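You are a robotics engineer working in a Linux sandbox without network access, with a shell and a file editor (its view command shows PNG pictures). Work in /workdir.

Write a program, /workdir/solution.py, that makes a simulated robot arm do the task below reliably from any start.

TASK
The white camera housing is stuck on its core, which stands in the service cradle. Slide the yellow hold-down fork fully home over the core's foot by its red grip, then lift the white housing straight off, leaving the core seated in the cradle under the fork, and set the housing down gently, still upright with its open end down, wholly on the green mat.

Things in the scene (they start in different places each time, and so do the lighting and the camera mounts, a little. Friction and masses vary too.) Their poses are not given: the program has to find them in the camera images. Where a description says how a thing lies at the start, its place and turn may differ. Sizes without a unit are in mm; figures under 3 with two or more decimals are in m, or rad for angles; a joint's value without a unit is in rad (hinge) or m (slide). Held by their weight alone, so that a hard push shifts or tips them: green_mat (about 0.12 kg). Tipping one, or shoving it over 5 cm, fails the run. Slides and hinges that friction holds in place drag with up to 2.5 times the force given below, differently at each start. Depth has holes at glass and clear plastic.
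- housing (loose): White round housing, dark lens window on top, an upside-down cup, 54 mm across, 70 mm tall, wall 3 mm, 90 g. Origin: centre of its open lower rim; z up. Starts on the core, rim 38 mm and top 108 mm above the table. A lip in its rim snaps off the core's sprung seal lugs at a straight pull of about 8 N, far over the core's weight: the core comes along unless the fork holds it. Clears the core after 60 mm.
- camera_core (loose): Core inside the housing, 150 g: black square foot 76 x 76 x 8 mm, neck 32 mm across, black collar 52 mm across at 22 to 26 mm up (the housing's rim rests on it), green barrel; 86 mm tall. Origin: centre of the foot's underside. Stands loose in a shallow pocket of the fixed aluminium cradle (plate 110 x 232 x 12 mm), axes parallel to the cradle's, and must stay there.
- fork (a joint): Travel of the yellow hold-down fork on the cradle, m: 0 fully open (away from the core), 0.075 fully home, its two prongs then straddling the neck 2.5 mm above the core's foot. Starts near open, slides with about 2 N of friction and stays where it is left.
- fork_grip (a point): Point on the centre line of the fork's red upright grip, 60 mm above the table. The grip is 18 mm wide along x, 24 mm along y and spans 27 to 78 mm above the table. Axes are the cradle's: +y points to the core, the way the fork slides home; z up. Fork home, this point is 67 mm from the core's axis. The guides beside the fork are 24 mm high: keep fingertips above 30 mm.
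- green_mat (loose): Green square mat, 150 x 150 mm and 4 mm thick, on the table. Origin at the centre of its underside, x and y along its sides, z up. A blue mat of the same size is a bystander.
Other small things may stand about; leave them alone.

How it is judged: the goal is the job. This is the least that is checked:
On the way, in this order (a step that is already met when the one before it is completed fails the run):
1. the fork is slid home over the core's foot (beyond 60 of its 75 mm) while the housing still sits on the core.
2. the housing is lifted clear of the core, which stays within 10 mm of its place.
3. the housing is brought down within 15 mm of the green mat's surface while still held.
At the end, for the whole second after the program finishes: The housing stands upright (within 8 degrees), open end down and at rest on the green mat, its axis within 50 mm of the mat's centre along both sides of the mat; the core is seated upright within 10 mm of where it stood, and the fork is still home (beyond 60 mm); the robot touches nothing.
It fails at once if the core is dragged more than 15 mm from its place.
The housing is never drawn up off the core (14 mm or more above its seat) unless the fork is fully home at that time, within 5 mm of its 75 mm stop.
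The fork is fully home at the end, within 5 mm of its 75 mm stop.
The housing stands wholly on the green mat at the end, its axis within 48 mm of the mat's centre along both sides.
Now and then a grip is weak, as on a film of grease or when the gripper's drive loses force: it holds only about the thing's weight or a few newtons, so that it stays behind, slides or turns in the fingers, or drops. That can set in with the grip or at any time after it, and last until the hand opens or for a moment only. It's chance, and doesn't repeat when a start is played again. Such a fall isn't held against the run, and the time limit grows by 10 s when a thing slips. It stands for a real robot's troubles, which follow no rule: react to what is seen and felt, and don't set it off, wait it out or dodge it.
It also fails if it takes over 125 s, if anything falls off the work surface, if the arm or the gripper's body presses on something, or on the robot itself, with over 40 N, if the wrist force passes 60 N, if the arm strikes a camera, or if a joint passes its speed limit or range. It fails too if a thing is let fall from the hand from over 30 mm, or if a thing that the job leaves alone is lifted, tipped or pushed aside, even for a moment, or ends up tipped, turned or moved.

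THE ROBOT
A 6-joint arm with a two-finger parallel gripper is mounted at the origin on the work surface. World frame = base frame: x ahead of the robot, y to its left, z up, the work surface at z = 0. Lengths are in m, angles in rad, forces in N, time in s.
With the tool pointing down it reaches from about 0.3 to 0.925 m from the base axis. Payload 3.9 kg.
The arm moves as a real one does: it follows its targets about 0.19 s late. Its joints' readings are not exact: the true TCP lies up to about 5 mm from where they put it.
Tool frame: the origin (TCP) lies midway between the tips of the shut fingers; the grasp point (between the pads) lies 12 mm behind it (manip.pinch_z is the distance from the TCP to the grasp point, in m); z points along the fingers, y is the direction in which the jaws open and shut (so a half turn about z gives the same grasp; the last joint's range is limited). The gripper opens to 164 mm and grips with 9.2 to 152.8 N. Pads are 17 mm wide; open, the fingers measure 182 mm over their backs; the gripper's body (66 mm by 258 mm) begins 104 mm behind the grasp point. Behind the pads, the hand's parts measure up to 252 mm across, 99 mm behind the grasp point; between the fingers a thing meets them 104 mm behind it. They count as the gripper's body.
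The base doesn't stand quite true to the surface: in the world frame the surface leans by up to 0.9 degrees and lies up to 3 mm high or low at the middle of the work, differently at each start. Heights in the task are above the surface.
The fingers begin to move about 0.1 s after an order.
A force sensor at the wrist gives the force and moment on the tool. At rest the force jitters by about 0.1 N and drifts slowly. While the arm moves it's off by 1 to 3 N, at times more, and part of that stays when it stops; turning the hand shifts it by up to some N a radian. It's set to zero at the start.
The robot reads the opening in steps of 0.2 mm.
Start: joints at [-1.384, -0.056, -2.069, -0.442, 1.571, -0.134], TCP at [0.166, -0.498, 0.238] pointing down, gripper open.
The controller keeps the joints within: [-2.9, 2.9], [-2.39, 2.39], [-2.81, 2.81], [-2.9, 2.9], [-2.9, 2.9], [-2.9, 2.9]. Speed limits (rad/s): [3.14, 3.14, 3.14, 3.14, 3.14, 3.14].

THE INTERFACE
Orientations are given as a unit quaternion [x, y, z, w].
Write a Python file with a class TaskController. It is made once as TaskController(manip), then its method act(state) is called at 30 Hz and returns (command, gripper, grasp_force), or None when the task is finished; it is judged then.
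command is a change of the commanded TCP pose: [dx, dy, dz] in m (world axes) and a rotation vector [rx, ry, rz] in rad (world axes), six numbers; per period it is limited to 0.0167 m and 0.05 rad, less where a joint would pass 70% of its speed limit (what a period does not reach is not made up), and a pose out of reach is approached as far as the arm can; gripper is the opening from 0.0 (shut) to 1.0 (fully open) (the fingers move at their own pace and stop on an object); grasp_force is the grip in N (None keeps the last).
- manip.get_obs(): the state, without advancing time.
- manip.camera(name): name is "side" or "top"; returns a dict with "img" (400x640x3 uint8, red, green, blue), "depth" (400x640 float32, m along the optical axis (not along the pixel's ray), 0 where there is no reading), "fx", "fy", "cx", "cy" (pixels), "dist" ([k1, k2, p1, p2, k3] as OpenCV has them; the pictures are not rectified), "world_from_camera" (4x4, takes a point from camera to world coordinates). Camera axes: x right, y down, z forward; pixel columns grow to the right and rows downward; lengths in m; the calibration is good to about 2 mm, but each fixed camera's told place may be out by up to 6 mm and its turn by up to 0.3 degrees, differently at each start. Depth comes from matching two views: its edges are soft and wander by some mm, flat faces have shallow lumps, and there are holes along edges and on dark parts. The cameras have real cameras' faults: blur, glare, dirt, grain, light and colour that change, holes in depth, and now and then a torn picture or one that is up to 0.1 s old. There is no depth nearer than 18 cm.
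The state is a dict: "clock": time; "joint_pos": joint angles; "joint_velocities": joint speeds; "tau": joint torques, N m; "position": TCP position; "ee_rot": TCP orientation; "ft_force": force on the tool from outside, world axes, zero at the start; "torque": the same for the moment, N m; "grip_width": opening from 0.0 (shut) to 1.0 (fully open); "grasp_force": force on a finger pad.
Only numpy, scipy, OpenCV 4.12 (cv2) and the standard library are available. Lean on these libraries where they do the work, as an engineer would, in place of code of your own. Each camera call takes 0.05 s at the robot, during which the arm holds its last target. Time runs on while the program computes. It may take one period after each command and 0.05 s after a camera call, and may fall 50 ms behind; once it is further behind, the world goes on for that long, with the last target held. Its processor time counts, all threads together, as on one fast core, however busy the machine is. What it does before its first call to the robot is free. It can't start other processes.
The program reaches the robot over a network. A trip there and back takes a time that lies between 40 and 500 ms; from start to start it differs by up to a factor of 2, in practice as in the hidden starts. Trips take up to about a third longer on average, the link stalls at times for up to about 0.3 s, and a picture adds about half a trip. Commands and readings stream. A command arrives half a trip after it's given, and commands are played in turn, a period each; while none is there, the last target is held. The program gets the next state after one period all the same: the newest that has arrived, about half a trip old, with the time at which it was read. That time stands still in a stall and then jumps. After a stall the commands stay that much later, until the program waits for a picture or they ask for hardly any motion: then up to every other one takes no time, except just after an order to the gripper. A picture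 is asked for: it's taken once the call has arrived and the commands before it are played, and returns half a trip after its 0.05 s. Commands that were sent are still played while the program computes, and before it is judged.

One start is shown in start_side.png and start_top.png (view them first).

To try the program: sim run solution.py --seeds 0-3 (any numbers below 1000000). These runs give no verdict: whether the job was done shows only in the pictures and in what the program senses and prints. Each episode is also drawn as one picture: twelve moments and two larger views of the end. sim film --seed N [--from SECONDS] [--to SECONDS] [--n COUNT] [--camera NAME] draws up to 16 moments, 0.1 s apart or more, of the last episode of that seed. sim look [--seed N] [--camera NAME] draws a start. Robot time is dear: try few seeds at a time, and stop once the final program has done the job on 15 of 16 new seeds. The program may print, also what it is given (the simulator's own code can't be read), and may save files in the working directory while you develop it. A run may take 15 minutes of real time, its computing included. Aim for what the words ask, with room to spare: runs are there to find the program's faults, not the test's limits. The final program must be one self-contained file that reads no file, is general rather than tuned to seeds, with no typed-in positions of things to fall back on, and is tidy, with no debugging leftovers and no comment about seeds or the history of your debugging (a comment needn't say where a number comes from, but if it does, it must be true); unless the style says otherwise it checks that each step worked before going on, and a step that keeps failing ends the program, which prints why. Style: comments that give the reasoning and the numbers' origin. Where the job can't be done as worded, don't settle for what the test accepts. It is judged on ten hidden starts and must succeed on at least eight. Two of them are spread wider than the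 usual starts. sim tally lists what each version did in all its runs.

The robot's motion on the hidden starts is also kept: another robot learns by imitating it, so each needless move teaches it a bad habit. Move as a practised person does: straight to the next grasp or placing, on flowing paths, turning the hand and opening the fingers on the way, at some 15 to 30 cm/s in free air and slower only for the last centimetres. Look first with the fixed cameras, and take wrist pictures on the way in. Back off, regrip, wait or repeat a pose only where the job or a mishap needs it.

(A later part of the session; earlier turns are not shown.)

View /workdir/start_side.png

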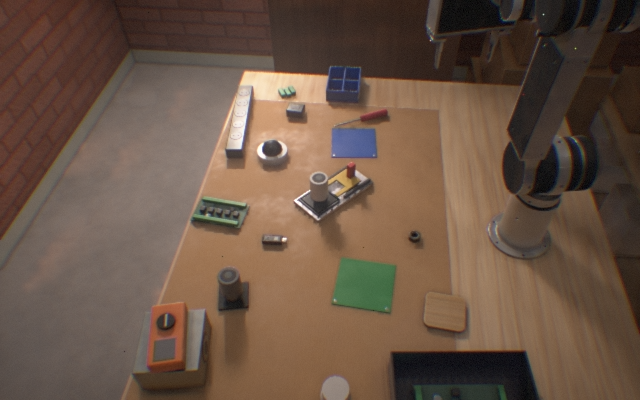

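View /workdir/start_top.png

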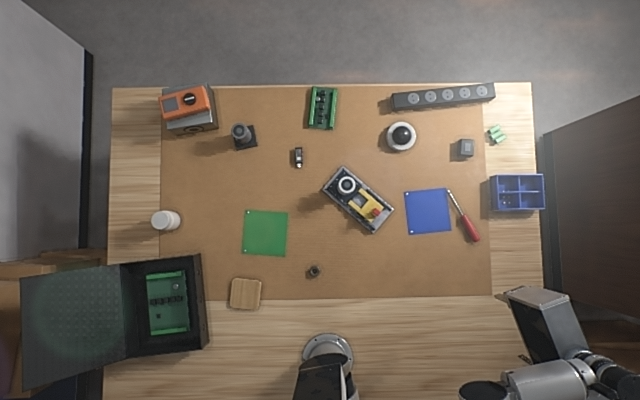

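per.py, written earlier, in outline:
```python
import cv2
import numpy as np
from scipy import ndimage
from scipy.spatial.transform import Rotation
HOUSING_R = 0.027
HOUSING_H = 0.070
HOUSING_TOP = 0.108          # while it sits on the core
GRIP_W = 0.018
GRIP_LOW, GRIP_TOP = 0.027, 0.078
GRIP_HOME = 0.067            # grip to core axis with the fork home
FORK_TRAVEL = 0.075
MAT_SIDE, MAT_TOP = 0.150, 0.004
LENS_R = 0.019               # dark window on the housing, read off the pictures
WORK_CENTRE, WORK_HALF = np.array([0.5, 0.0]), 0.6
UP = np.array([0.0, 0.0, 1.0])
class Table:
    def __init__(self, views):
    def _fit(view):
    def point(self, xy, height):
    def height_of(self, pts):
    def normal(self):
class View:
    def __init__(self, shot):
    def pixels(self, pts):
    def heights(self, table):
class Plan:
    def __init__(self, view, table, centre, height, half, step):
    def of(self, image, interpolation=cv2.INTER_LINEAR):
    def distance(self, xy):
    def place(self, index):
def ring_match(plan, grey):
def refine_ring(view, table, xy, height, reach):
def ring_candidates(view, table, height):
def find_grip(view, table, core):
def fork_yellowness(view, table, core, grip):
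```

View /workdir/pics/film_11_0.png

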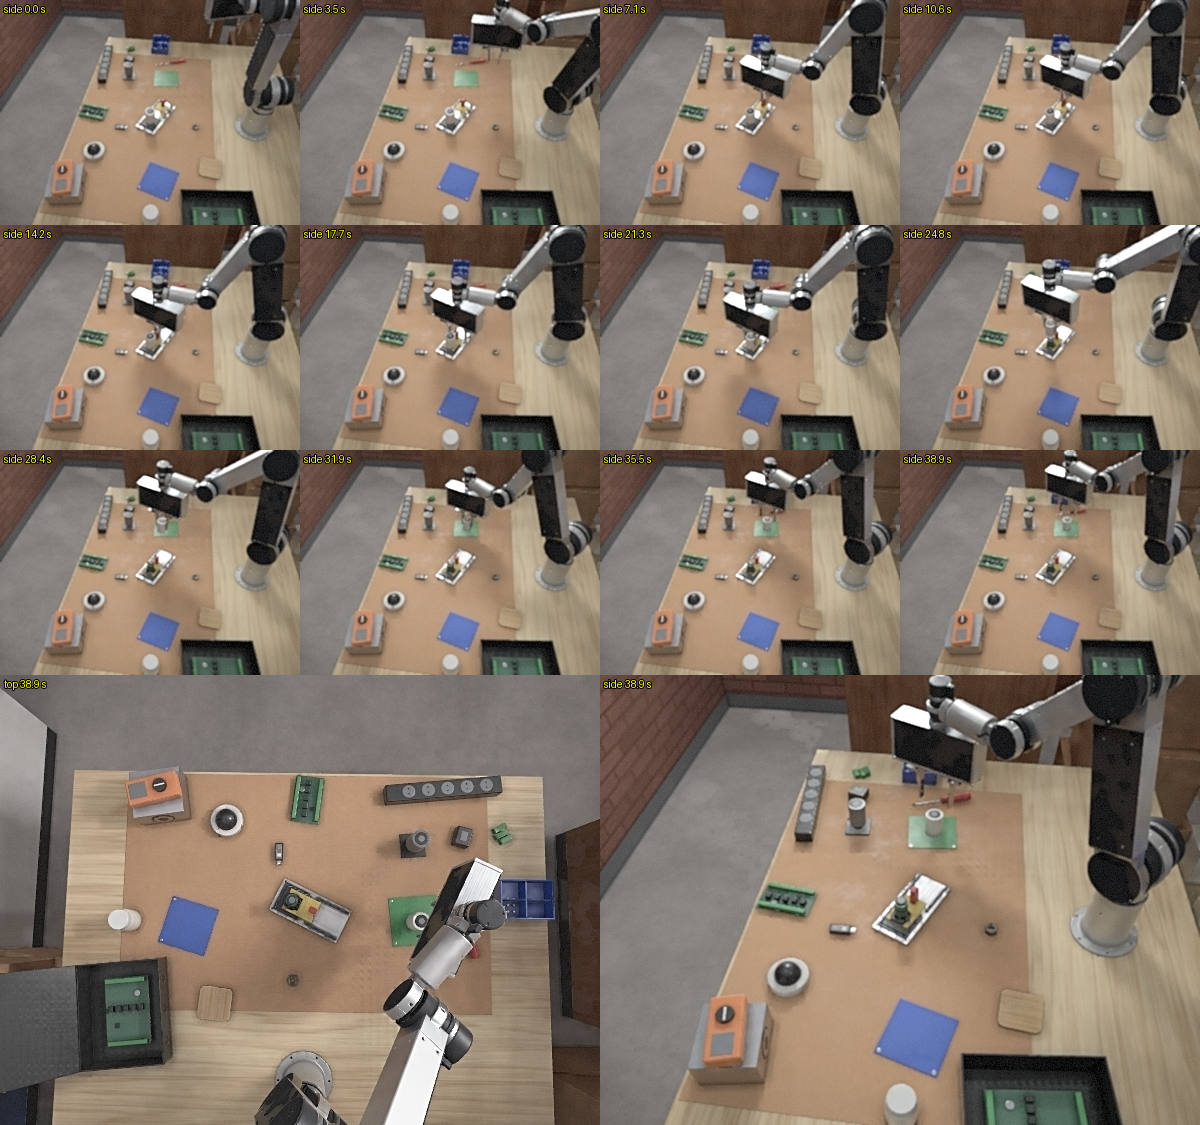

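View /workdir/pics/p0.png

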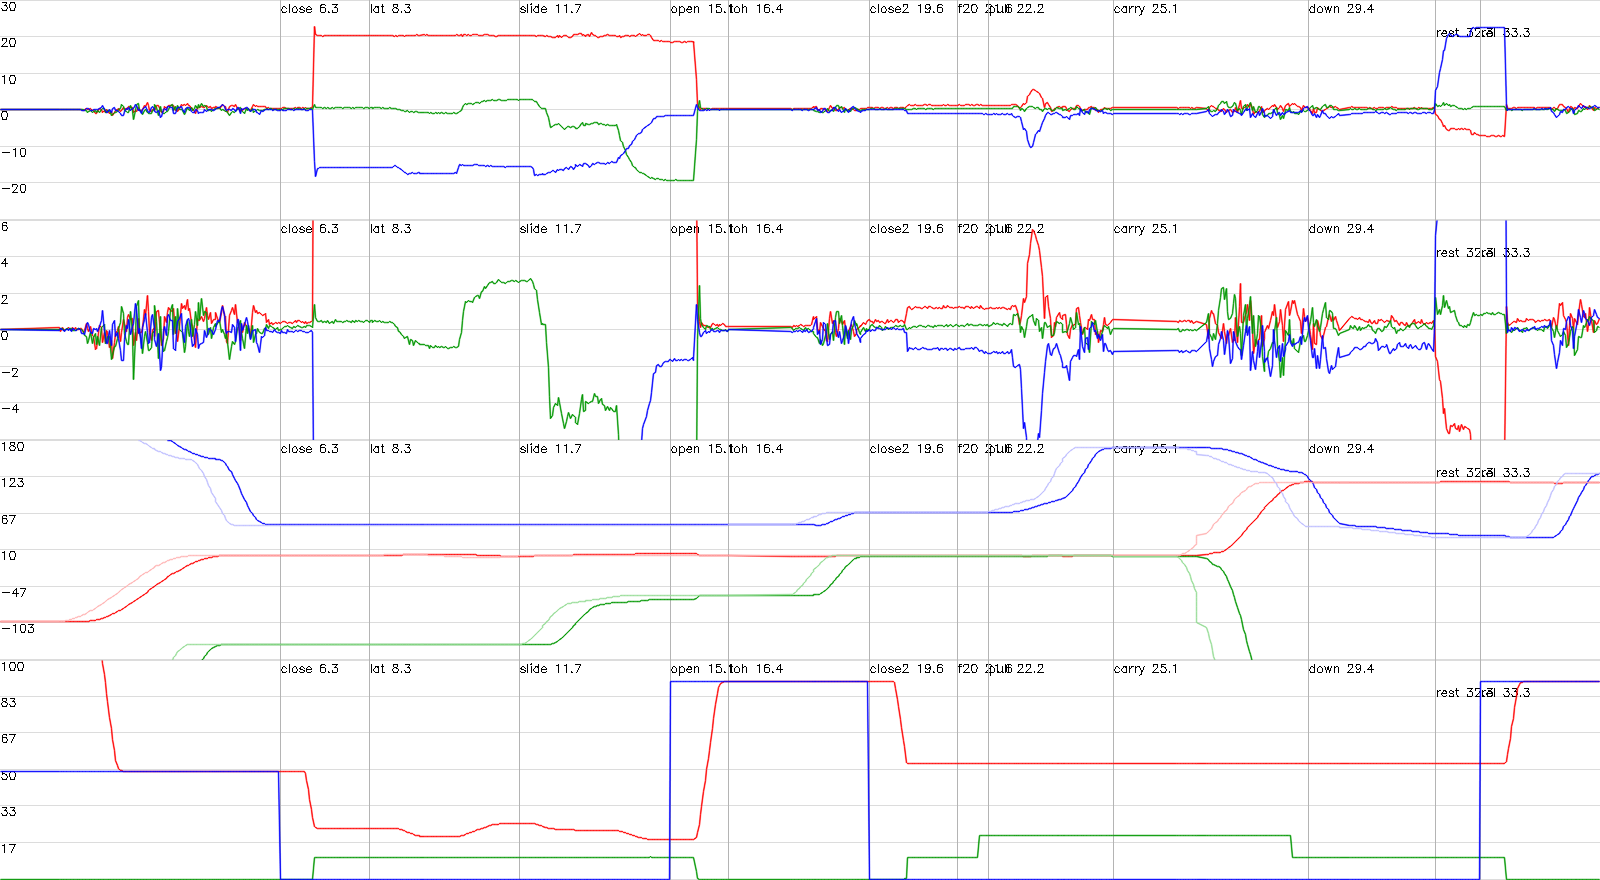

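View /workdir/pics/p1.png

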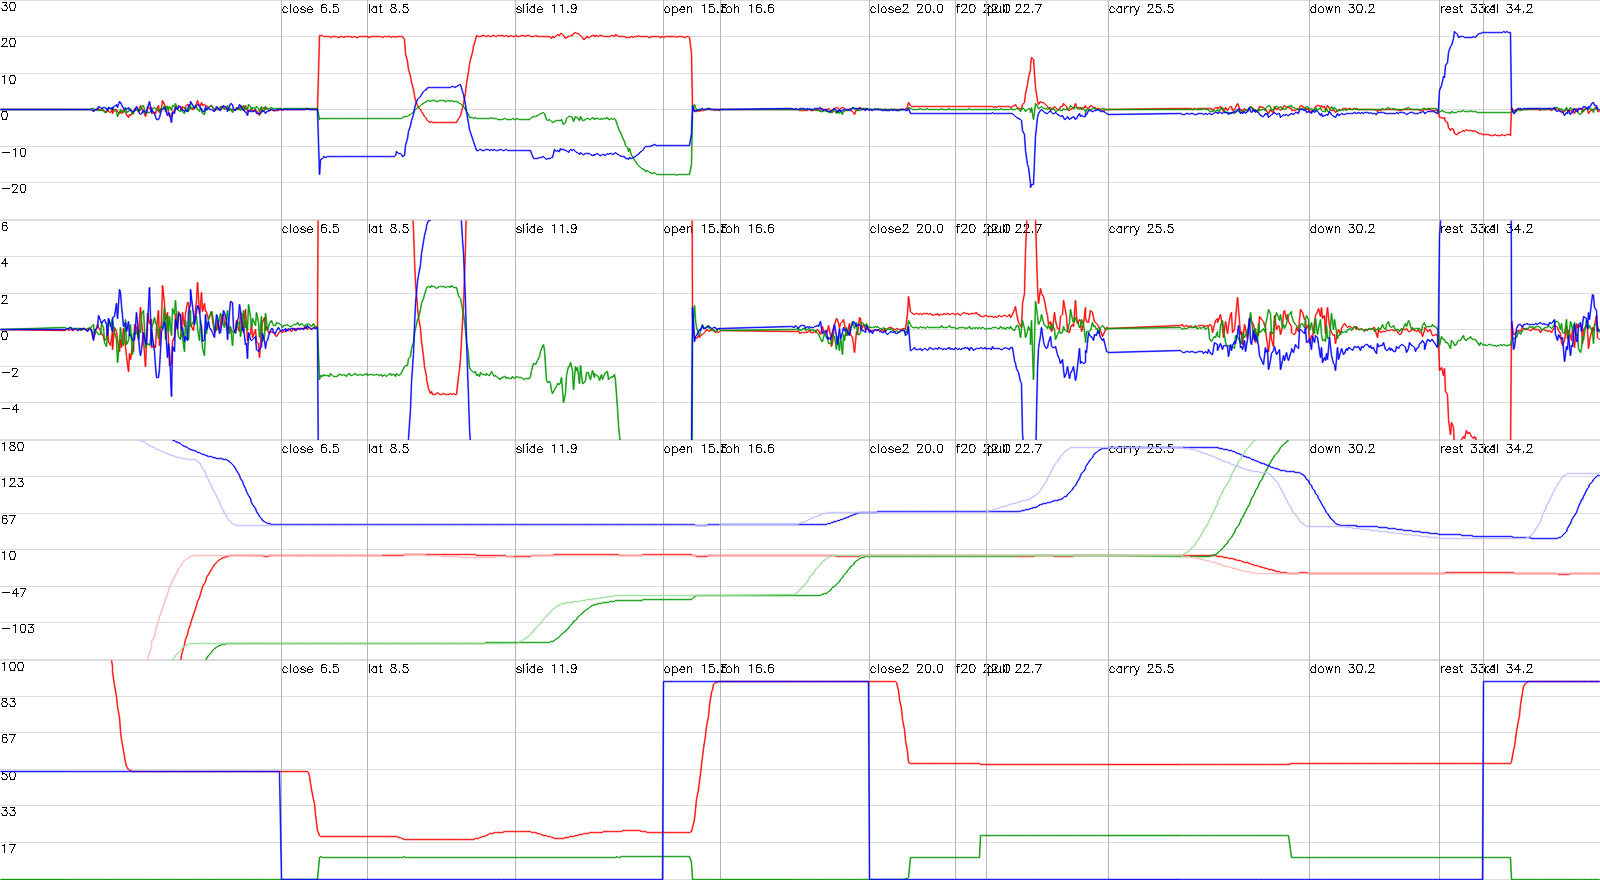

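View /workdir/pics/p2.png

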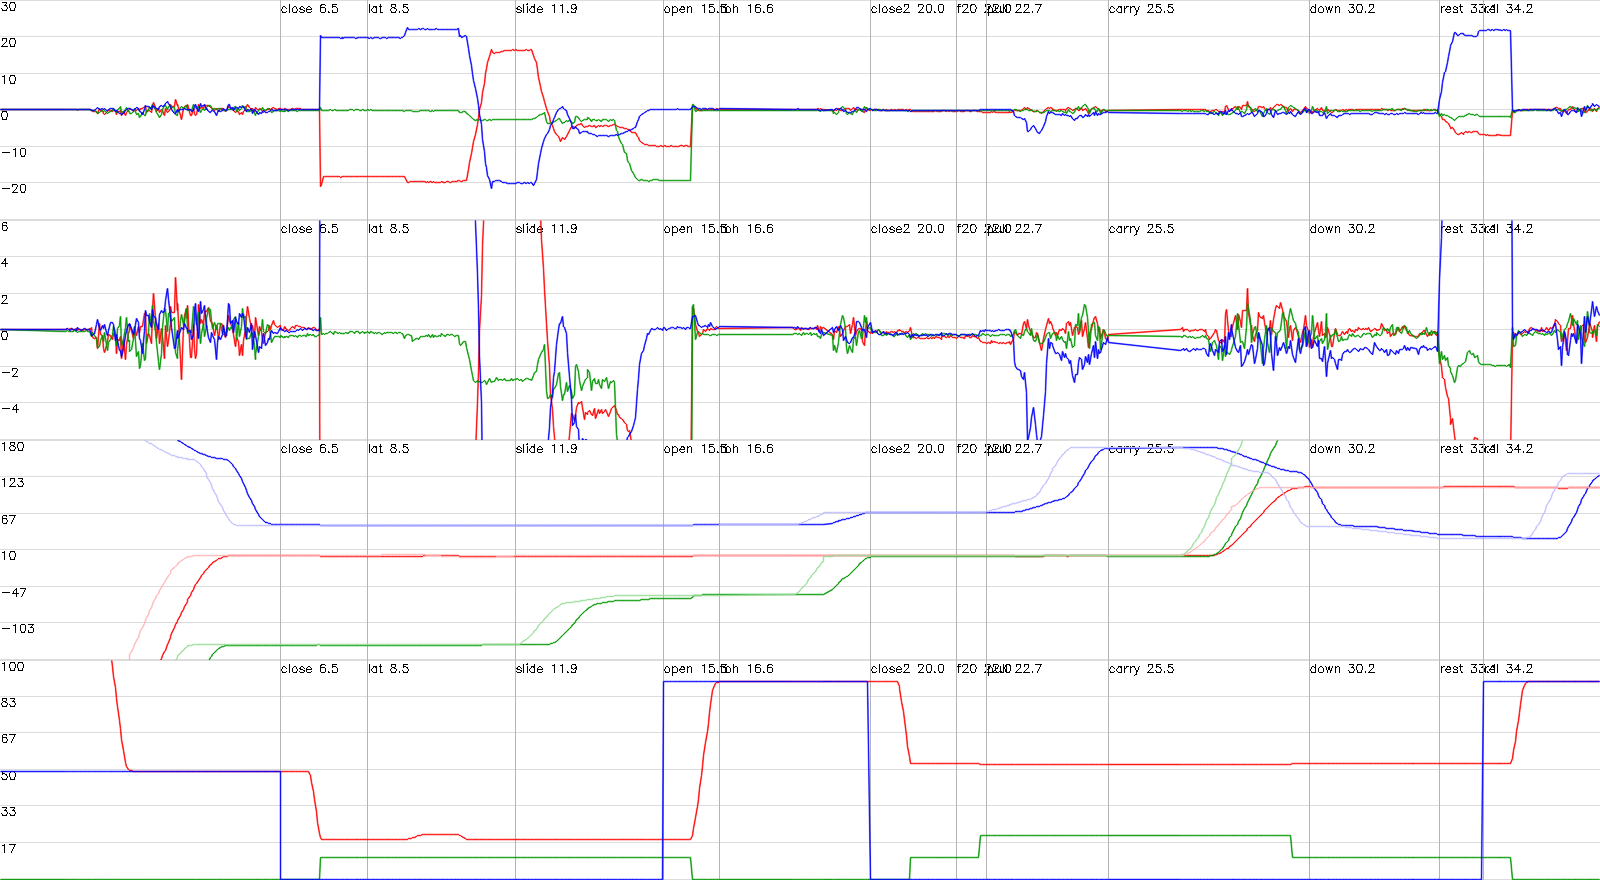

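```bash
cd /workdir; cat > n.py <<'E'
import pickle,glob,numpy as np,cv2
from scipy.spatial.transform import Rotation as Ro
from per import *
np.set_printoptions(precision=1,suppress=True,linewidth=170)
rows=[]
for f in sorted(glob.glob('data/e_*.pkl')):
    log,I,pics=pickle.load(open(f,'rb'));B=np.array([I['X'],I['Y'],I['n']]);print(f,'D',I['D'])
    for i,l in enumerate(log):
        last=i+1==len(log) or log[i+1]['tag']!=l['tag'];F=B@l['ft_force']
        if last or (l['tag'] in('slide',) and i%5==0 and (B@(l['cmd']-I['c']))[1]>-.07) or (l['tag']=='pull' and F[2]<-3) or (l['tag']=='rest' and i%3==0 and F[2]<19):
            print(l['tag'],'%.2f'%l['clock'],B@(l['cmd']-I['c'])*1e3,B@(l['position']-I['c'])*1e3,'F',F,'T',B@l['torque']*1e3,'w %.1f'%(l['grip_width']*164),l['joint_pos'] if l['tag']=='go' else '')
    r=[]
    for tag,a,b in pics[1:]:
        v=View(b);p=v.pixels(I['c' if tag!='rel' else 'mat']+[0,0,.1]).astype(int)
        im=cv2.copyMakeBorder(b['img'],80,80,80,80,0)[p[1]+20:p[1]+140,p[0]+20:p[0]+140,::-1]
        r.append(cv2.resize(im,None,fx=4,fy=4,interpolation=cv2.INTER_CUBIC))
    rows.append(np.hstack(r))
cv2.imwrite('pics/a.png',np.vstack(rows))
v=View(pics[0][1]);T=Table([v]);P=Plan(v,T,WORK_CENTRE,0,.8,.002);h=np.nan_to_num(v.heights(T))
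cv2.imwrite('pics/b.png',cv2.resize(cv2.applyColorMap(np.clip(h/.25*255,0,255).astype('u1'),cv2.COLORMAP_TURBO),None,fx=2,fy=2))
for u,w in((190,100),(150,220),(170,265),(200,300),(520,195),(255,130),(100,300)):print(v.cloud[w,u]*1e3)
E
python3 n.py
```

View /workdir/pics/a.png

View /workdir/pics/b.png

```text
data/e_1799215426731.pkl D 0.13738418508751565
go 6.27 [   0.  -137.4   48. ] [   0.3 -137.5   48.4] F [ 0.4 -0.1 -0.2] T [  9.1 -28.8   2.9] w 49.3 [-0.3  0.3 -2.5 -1.2  1.6  1.7]
close 8.28 [   0.  -137.4   48. ] [   0.9 -137.5   48.5] F [ 20.3   0.5 -15.9] T [   31.6 -5262.6   -51.7] w 23.3 
lat 11.68 [   0.  -137.4   48. ] [  -0.1 -137.5   48.5] F [ 20.2   2.6 -15.7] T [  712.7 -5232.6   -21. ] w 25.3 
slide 13.30 [  0.  -68.7  48. ] [  1.7 -82.1  48.6] F [ 21.   -3.9 -15.4] T [-1068.4 -5266.    -63.9] w 22.2 
slide 13.47 [  0. -67.  48.] [  1.7 -76.6  48.6] F [ 19.8  -4.1 -14.5] T [-1046.9 -5256.7   -60.6] w 22.2 
slide 13.63 [  0.  -65.3  48. ] [  1.7 -74.4  48.6] F [ 20.3  -4.4 -14.9] T [-1071.7 -5275.9   -59. ] w 22.2 
slide 13.81 [  0.  -63.7  48. ] [  1.7 -72.5  48.6] F [ 20.3  -4.5 -14.4] T [-1059.4 -5270.1   -58.6] w 22.2 
slide 13.97 [  0. -62.  48.] [  2.  -71.7  48.6] F [ 19.8  -8.4 -12.6] T [-2142.9 -5269.7   -90.4] w 21.7 
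slide 14.14 [  0. -61.  48.] [  2.5 -71.5  48.7] F [ 20.2 -13.1 -10.7] T [-3479.1 -5289.   -106.9] w 20.6 
slide 14.31 [  0. -61.  48.] [  3.  -70.7  49. ] F [ 20.1 -16.   -7.7] T [-4198.9 -5293.   -128. ] w 19.5 
slide 14.47 [  0. -61.  48.] [  3.5 -69.5  49.3] F [ 20.5 -17.5  -5.4] T [-4569.  -5302.9  -131.9] w 18.6 
slide 14.64 [  0. -61.  48.] [  3.8 -68.   49.5] F [ 20.2 -18.8  -3.9] T [-4861.3 -5217.1  -142.3] w 17.9 
slide 14.81 [  0. -61.  48.] [  3.9 -67.4  49.5] F [ 18.8 -18.9  -1.9] T [-4979.6 -4896.8  -137.4] w 17.9 
slide 14.97 [  0. -61.  48.] [  3.9 -67.3  49.5] F [ 18.6 -19.3  -1.8] T [-5041.1 -4844.6  -140.8] w 17.9 
slide 15.07 [  0. -61.  48.] [  3.9 -67.3  49.5] F [ 18.5 -19.4  -1.7] T [-5051.2 -4832.3  -143. ] w 17.9 
open 16.38 [  0. -61.  48.] [ -0.1 -60.7  48.1] F [ 0.2 -0.1 -0.1] T [  8.6 -25.8  -0.5] w 90.2 
toh 19.52 [ 0.  0. 68.] [ 0.  -0.4 68. ] F [ 0.5 -0.1 -0.1] T [ 15.2 -27.7   3.2] w 90.2 
close2 21.52 [ 0.  0. 68.] [ 0.1 -0.2 68.2] F [ 1.2  0.3 -1.1] T [  17.1 -230.     4.3] w 52.6 
f20 22.23 [ 0.  0. 68.] [ 0.1 -0.2 68.2] F [ 1.2  0.3 -1.3] T [  25.9 -221.7    3.4] w 52.6 
pull 22.99 [-0.  -0.  83.3] [-0.1 -0.2 70.4] F [ 0.8  0.2 -3.2] T [  42.7 -248.3   -0.4] w 52.6 
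pull 23.03 [-0. -0. 84.] [-0.2 -0.3 71. ] F [ 1.7 -0.1 -5.4] T [  47.7 -450.1    9.9] w 52.6 
pull 23.06 [-0.  -0.  84.7] [-0.3 -0.3 71.4] F [ 1.5 -0.4 -5.1] T [  29.4 -386.5    4.4] w 52.6 
pull 23.10 [-0.  -0.  85.3] [-0.3 -0.3 72.1] F [ 1.8  0.2 -5.9] T [  46.  -493.8   -2.6] w 52.6 
pull 23.13 [-0. -0. 86.] [-0.3 -0.3 72.7] F [ 3.6  0.5 -8.2] T [ 110.5 -915.6    4.7] w 52.6 
pull 23.17 [-0.  -0.  86.7] [-0.3 -0.4 73.4] F [ 4.1  0.7 -9.7] T [  191.1 -1163.5     6. ] w 52.6 
pull 23.20 [-0.  -0.  87.3] [-0.2 -0.4 74.1] F [  4.7   0.7 -10.5] T [  237.  -1414.7    12.8] w 52.6 
pull 23.23 [-0. -0. 88.] [-0.1 -0.4 74.8] F [  5.5   0.8 -10. ] T [  193.7 -1542.4    11.5] w 52.6 
pull 23.27 [-0.  -0.  88.3] [ 0.1 -0.3 75.6] F [ 5.5  0.5 -9.1] T [  123.7 -1617.4   -11.9] w 52.6 
pull 23.30 [-0. -0. 89.] [ 0.3 -0.3 76.5] F [ 5.2  0.2 -6.9] T [   20.1 -1343.2     5.6] w 52.6 
pull 23.33 [-0.  -0.  90.2] [ 0.4 -0.2 77.2] F [ 4.9  0.6 -6.7] T [   59.  -1413.1     7. ] w 52.6 
pull 23.37 [-0.  -0.  91.9] [ 0.4 -0.2 77.9] F [ 4.6  0.5 -5.7] T [    9.3 -1292.4     4.3] w 52.6 
pull 23.39 [-0.  -0.  93.9] [ 0.4 -0.2 78.5] F [ 4.3 -0.1 -5.9] T [  -44.5 -1169.7     5. ] w 52.6 
pull 23.43 [-0.  -0.  96.3] [ 0.4 -0.2 79.3] F [ 3.4  0.1 -4.4] T [ -15.9 -925.1    2.4] w 52.6 
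pull 23.47 [-0. -0. 99.] [ 0.4 -0.2 80. ] F [ 2.9 -0.5 -3.5] T [ -43.5 -761.3    6.5] w 52.6 
pull 25.03 [ -0.  -0. 168.] [ -0.   -0.1 167.7] F [ 0.5  0.  -1.4] T [ -0.4 -37.6   2.2] w 52.6 
carry 29.43 [ 114.  -365.7   46. ] [ 115.2 -365.6  122.9] F [ 0.7 -0.3  0.8] T [-27.2 -54.4  -1. ] w 52.6 
down 32.29 [ 114.  -365.7   28.7] [ 114.1 -365.9   34.4] F [0.2 0.6 0.1] T [102.7  39.4  -4.7] w 52.6 
rest 32.34 [ 114.  -365.7   28.7] [ 114.4 -366.    34.3] F [-1.7  0.8  6.3] T [150.2 703.8 -12. ] w 52.6 
rest 32.46 [ 114.  -365.7   28.7] [ 115.1 -366.3   34.2] F [-3.8  1.3 13.6] T [ 274.9 1173.5    7.2] w 52.6 
rest 33.28 [ 114.  -365.7   28.7] [ 116.2 -366.9   31.3] F [-7.1  0.7 22.6] T [ 192.6 2032.7   -5.9] w 52.6 
rel 35.98 [ 114.  -365.7  128.7] [ 114.  -365.4  127.4] F [0.6 0.1 0.6] T [  0.4 -36.    1.4] w 90.2 
data/e_1799215428462.pkl D 0.13573465451893313
go 6.44 [  -0.  -135.7   48. ] [   0.2 -135.9   48.7] F [-0.1  0.3 -0. ] T [ 11.7 -40.9  -3.4] w 49.3 [-0.1  0.6 -1.9 -0.9  1.6  1.3]
close 8.43 [  -0.  -135.7   48. ] [   1.  -135.4   48.5] F [ 20.   -2.4 -12.9] T [ -768.5 -5255.2  -153.2] w 19.3 
lat 11.84 [  -0.  -135.7   48. ] [  -0.1 -135.1   48.4] F [ 20.1  -2.7 -11.1] T [ -736.  -5262.8  -150.4] w 21.5 
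slide 13.48 [ -0.  -68.7  48. ] [  1.6 -84.2  48.3] F [ 19.4  -2.8 -12. ] T [ -767.7 -5257.1  -149.7] w 20.6 
slide 13.64 [ -0. -67.  48.] [  1.6 -77.1  48.3] F [ 20.2  -2.2 -12.5] T [ -710.2 -5254.3  -148.3] w 21.0 
slide 13.81 [ -0.  -65.3  48. ] [  1.5 -73.9  48.3] F [ 20.4  -2.8 -12.5] T [ -737.1 -5268.2  -144.7] w 21.3 
slide 13.98 [ -0.  -63.7  48. ] [  1.5 -71.9  48.3] F [ 20.   -2.3 -12.1] T [ -737.  -5257.9  -142.7] w 21.5 
slide 14.14 [ -0. -62.  48.] [  1.5 -70.3  48.3] F [ 20.   -2.5 -12.1] T [ -740.7 -5256.3  -146.5] w 21.5 
slide 14.32 [ -0. -61.  48.] [  1.4 -69.6  48.3] F [ 19.9  -6.9 -12.8] T [-1913.7 -5248.9  -171.9] w 21.7 
slide 14.48 [ -0. -61.  48.] [  1.2 -69.5  48.4] F [ 19.7 -11.4 -13.7] T [-3083.1 -5241.8  -203.8] w 22.2 
slide 14.63 [ -0. -61.  48.] [  1.2 -69.2  48.5] F [ 20.1 -14.3 -12.9] T [-3838.7 -5252.9  -216.8] w 22.2 
slide 14.82 [ -0. -61.  48.] [  1.5 -68.4  48.9] F [ 20.  -16.5 -11.1] T [-4370.5 -5263.9  -221.9] w 21.7 
slide 14.96 [ -0. -61.  48.] [  1.7 -67.6  49.2] F [ 19.8 -17.2 -10.1] T [-4587.4 -5270.8  -229.4] w 21.3 
slide 15.14 [ -0. -61.  48.] [  1.8 -67.3  49.3] F [ 19.9 -17.8  -9.8] T [-4701.5 -5262.8  -229.4] w 21.3 
slide 15.25 [ -0. -61.  48.] [  1.7 -67.3  49.3] F [ 19.9 -17.8 -10. ] T [-4715.7 -5263.1  -221.2] w 21.3 
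open 16.55 [ -0. -61.  48.] [ -0.  -61.   48.2] F [-0.2  0.1  0. ] T [  8.1 -46.   -5.2] w 90.0 
toh 19.99 [-0. -0. 68.] [-0.1 -0.8 68. ] F [-0.1  0.1 -0. ] T [ 29.4 -53.2   0. ] w 90.2 
close2 21.98 [-0. -0. 68.] [ 0.1 -0.1 68.4] F [ 0.8  0.1 -1.1] T [  62.4 -245.2    5.6] w 52.6 
f20 22.69 [-0. -0. 68.] [ 0.1 -0.1 68.4] F [ 0.7  0.  -1. ] T [  51.2 -210.4    1.4] w 52.4 
pull 23.56 [ 0.   0.  85.3] [-0.4 -0.1 70.7] F [ 1.4  0.5 -5.7] T [  55.3 -440.9    5.6] w 52.4 
pull 23.59 [ 0.  0. 86.] [-0.5 -0.1 71.2] F [ 1.9  0.  -6.9] T [   1.5 -581.1    1.5] w 52.4 
pull 23.62 [ 0.   0.  86.7] [-0.6 -0.  71.6] F [  4.3  -0.4 -11.2] T [  -12.5 -1204.3    10.7] w 52.4 
pull 23.66 [ 0.   0.  87.3] [-0.7 -0.  72.1] F [  7.   -0.1 -15.2] T [    8.4 -2031.4    24.5] w 52.4 
pull 23.68 [ 0.  0. 88.] [-0.8 -0.  72.4] F [  8.8   0.1 -16. ] T [    4.9 -2577.7    22.9] w 52.4 
pull 23.73 [ 0.   0.  88.3] [-0.7 -0.  73.1] F [ 11.1  -0.1 -20.2] T [   -9.7 -3291.5    36.3] w 52.4 
pull 23.73 [ 0.  0. 89.] [-0.8 -0.  73.2] F [ 11.9  -0.8 -21.5] T [ -107.1 -3418.3    28.5] w 52.4 
pull 23.77 [ 0.   0.  90.2] [-0.8 -0.  73.7] F [ 14.1   0.5 -20.5] T [   93.  -4272.2    25.6] w 52.4 
pull 23.81 [ 0.   0.  91.9] [-0.4 -0.  74.8] F [ 13.7  -2.7 -20.7] T [ -342.  -3859.    -41.7] w 52.4 
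pull 23.84 [ 0.   0.  93.9] [-0.1 -0.  75.9] F [ 6.1  1.6 -7.3] T [  501.9 -1715.5    73.6] w 52.4 
pull 25.49 [  0.   0. 168.] [ -0.    0.1 167.5] F [ 0.1  0.  -1.2] T [ 12.  -43.1   5.7] w 52.4 
carry 30.12 [-27.3 186.4  46. ] [-26.5 186.2 116.4] F [ 0.3  0.6 -0.7] T [ 11.8 -38.    4.3] w 52.6 
down 33.13 [-27.3 186.4  27.6] [-27.3 186.2  33.8] F [-0.7 -0.1  0.4] T [-56.7   5.7   9.5] w 52.6 
rest 33.15 [-27.3 186.4  27.6] [-27.2 186.2  33.8] F [-2.2 -0.9  5.1] T [-206.   636.3    8.7] w 52.6 
rest 33.26 [-27.3 186.4  27.6] [-26.6 186.4  33.7] F [-2.1 -0.6  8.8] T [-151.7  863.    -6.3] w 52.6 
rest 33.37 [-27.3 186.4  27.6] [-25.9 186.5  33.6] F [-4.9 -0.8 15.6] T [-245.8 1483.5  -15.9] w 52.6 
rest 34.13 [-27.3 186.4  27.6] [-25.  186.9  30.8] F [-6.8 -0.8 21. ] T [-249.8 1958.1  -28.8] w 52.6 
rel 36.83 [-27.3 186.4 127.6] [-27.3 186.5 125.1] F [-0.6 -0.1  0. ] T [ 10.8 -46.4   0.7] w 90.2 
data/e_1799215428608.pkl D 0.13811648519967198
go 6.45 [  -0.  -138.1   48. ] [   0.3 -138.3   48.5] F [ 0.2 -0.4  0.1] T [-20.3   2.5   5.4] w 49.3 [-0.2  0.3 -2.4 -1.2  1.6  1.4]
close 8.43 [  -0.  -138.1   48. ] [  -1.2 -138.3   47.5] F [-18.4  -0.2  19.7] T [ -17.9 4998.2  -18.1] w 17.9 
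lat 11.84 [  -0.  -138.1   48. ] [  -1.6 -137.6   47.6] F [ 16.3  -2.7 -20.2] T [ -687.4 -4284.3   -63.1] w 17.9 
slide 13.48 [  0.  -68.7  48. ] [ -1.2 -84.8  47.4] F [-4.6 -2.7 -6. ] T [-660.1 1074.4   42. ] w 17.9 
slide 13.63 [  0. -67.  48.] [ -1.2 -77.5  47.4] F [-4.7 -2.8 -6.7] T [-619.7 1118.3   35. ] w 17.9 
slide 13.80 [  0.  -65.3  48. ] [ -1.2 -73.7  47.4] F [-4.6 -3.  -7.1] T [-639.3 1075.2   33.8] w 17.9 
slide 13.96 [  0.  -63.7  48. ] [ -1.2 -71.7  47.4] F [-4.5 -2.7 -7. ] T [-635.7 1046.6   34.1] w 17.9 
slide 14.15 [  0. -62.  48.] [ -1.2 -69.7  47.4] F [-4.2 -2.9 -7.1] T [-646.2 1029.6   40.6] w 17.9 
slide 14.32 [  0. -61.  48.] [ -1.2 -69.5  47.4] F [-4.9 -9.3 -6.6] T [-2327.6  1195.9   117.6] w 17.9 
slide 14.47 [  0. -61.  48.] [ -1.2 -69.4  47.4] F [ -5.6 -14.6  -5.9] T [-3654.9  1356.4   122.4] w 17.9 
slide 14.64 [  0. -61.  48.] [ -1.2 -69.4  47.4] F [ -6.4 -18.6  -4.8] T [-4827.5  1557.4    84. ] w 17.9 
slide 14.81 [  0. -61.  48.] [ -1.2 -68.1  47.5] F [ -9.2 -19.4  -1.1] T [-5049.3  2284.1    98.9] w 17.9 
slide 14.98 [  0. -61.  48.] [ -1.2 -66.6  47.5] F [-10.  -19.3  -0.1] T [-5036.   2448.    100.5] w 17.9 
slide 15.15 [  0. -61.  48.] [ -1.2 -66.3  47.5] F [-10.  -19.2   0.1] T [-5047.7  2466.7   101.2] w 17.9 
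slide 15.25 [  0. -61.  48.] [ -1.2 -66.3  47.5] F [-10.  -19.4  -0. ] T [-5085.   2464.6   104.5] w 17.9 
open 16.53 [  0. -61.  48.] [  0.4 -60.5  48.4] F [ 0.1 -0.3  0.1] T [-14.6   3.6   5.2] w 89.8 
toh 19.98 [-0.  0. 68.] [ 0.1 -3.1 67.2] F [-0.1  0.1  0.1] T [45.1  0.1 -1.7] w 90.2 
close2 22.00 [-0.  0. 68.] [ 0.  -0.2 68.2] F [-0.4 -0.3 -0.3] T [-22.8  71.3   3.6] w 52.6 
f20 22.70 [-0.  0. 68.] [ 0.  -0.2 68.2] F [-0.7 -0.3 -0. ] T [-24.7 154.4  -0.6] w 52.4 
pull 23.62 [-0.  -0.  86.7] [-0.2 -0.2 71.7] F [ 0.1  0.  -3.5] T [ 3.4 30.3 -1.3] w 52.4 
pull 23.66 [-0.  -0.  87.3] [-0.3 -0.2 72.3] F [ 0.6 -0.1 -6.1] T [  14.8 -119.3   -0.1] w 52.4 
pull 23.69 [-0. -0. 88.] [-0.4 -0.2 72.8] F [ 0.2 -0.2 -5.9] T [ 14.2 -76.2   3.3] w 52.4 
pull 23.73 [-0.  -0.  88.3] [-0.5 -0.2 73.4] F [-0.1 -0.3 -5.4] T [ 0.3 23.8  3.4] w 52.4 
pull 23.76 [-0. -0. 89.] [-0.5 -0.2 74.1] F [-0.2  0.  -4.8] T [-7.1 66.1  4.5] w 52.4 
pull 23.80 [-0.  -0.  90.2] [-0.4 -0.1 75. ] F [-0.4 -0.6 -4.3] T [-27.7 151.5  11.5] w 52.4 
pull 23.83 [-0.  -0.  91.9] [-0.4 -0.1 75.7] F [-0.4 -0.6 -5.2] T [-37.7 133.    3.2] w 52.4 
pull 23.87 [-0.  -0.  93.9] [-0.4 -0.1 76.3] F [-0.2 -0.5 -5.7] T [-49.  140.7   2.2] w 52.4 
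pull 23.89 [ 0.  -0.  96.3] [-0.4 -0.1 76.8] F [-0.2 -0.3 -6.2] T [-61.5  87.2   6. ] w 52.4 
pull 23.93 [-0. -0. 99.] [-0.4 -0.1 77.5] F [-0.7 -0.8 -6.5] T [-73.1 138.1  -2. ] w 52.4 
pull 23.96 [ -0.  -0. 102.] [-0.4 -0.1 78.1] F [-1.  -0.8 -6. ] T [-110.7  202.8    4. ] w 52.4 
pull 23.98 [ -0.   -0.  105.3] [-0.4 -0.1 78.5] F [-1.1 -0.8 -5.8] T [-95.  206.9  -2.1] w 52.4 
pull 24.02 [ -0.   -0.  108.7] [-0.2 -0.1 79.4] F [-0.5 -0.7 -4.7] T [-36.6 149.9  -6.5] w 52.4 
pull 24.07 [ -0.   -0.  112.4] [ 0.1 -0.  80.7] F [-0.  -0.4 -3.4] T [-9.9 16.1  4.1] w 52.4 
pull 25.49 [ -0.  -0. 168.] [  0.1  -0.1 167.1] F [-0.6 -0.4 -0.5] T [-7.3  4.   3.6] w 52.4 
carry 30.12 [106.4 211.6  46. ] [107.3 211.6 120.3] F [-0.1 -0.7 -0.1] T [-2.5 -1.   3.4] w 52.6 
down 33.11 [106.4 211.6  27.6] [106.4 211.4  34. ] F [-0.2 -0.1 -1.2] T [-6.2 -2.5  2.3] w 52.6 
rest 33.14 [106.4 211.6  27.6] [106.4 211.4  33.8] F [-1.5 -1.9  2.8] T [-373.7  307.    12.7] w 52.6 
rest 33.26 [106.4 211.6  27.6] [107.1 211.7  33.8] F [-2.7 -1.4 10.2] T [-306.4 1040.1   20.7] w 52.6 
rest 33.36 [106.4 211.6  27.6] [107.6 212.   33.7] F [-3.8 -2.  14.6] T [-501.1 1320.7  -10.5] w 52.6 
rest 33.44 [106.4 211.6  27.6] [108.  212.2  33.6] F [-4.9 -2.5 18.7] T [-648.7 1566.9  -17. ] w 52.6 
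rest 34.11 [106.4 211.6  27.6] [108.5 212.8  30.9] F [-6.8 -1.9 21.6] T [-450.6 2137.8  -14.3] w 52.6 
rel 36.82 [106.4 211.6 127.6] [106.5 211.5 124.9] F [0.5 0.1 0.8] T [-4.9 -0.2  0.5] w 90.2 
[841.8 454.4 124.1]
[462.2 635.6   0.5]
[309.8 552.8  14.3]
[195.2 444.9  17.4]
[ 547.3 -621.9    8.1]
[763.2 261.1  46.5]
[214.8 714.1 131.1]
```

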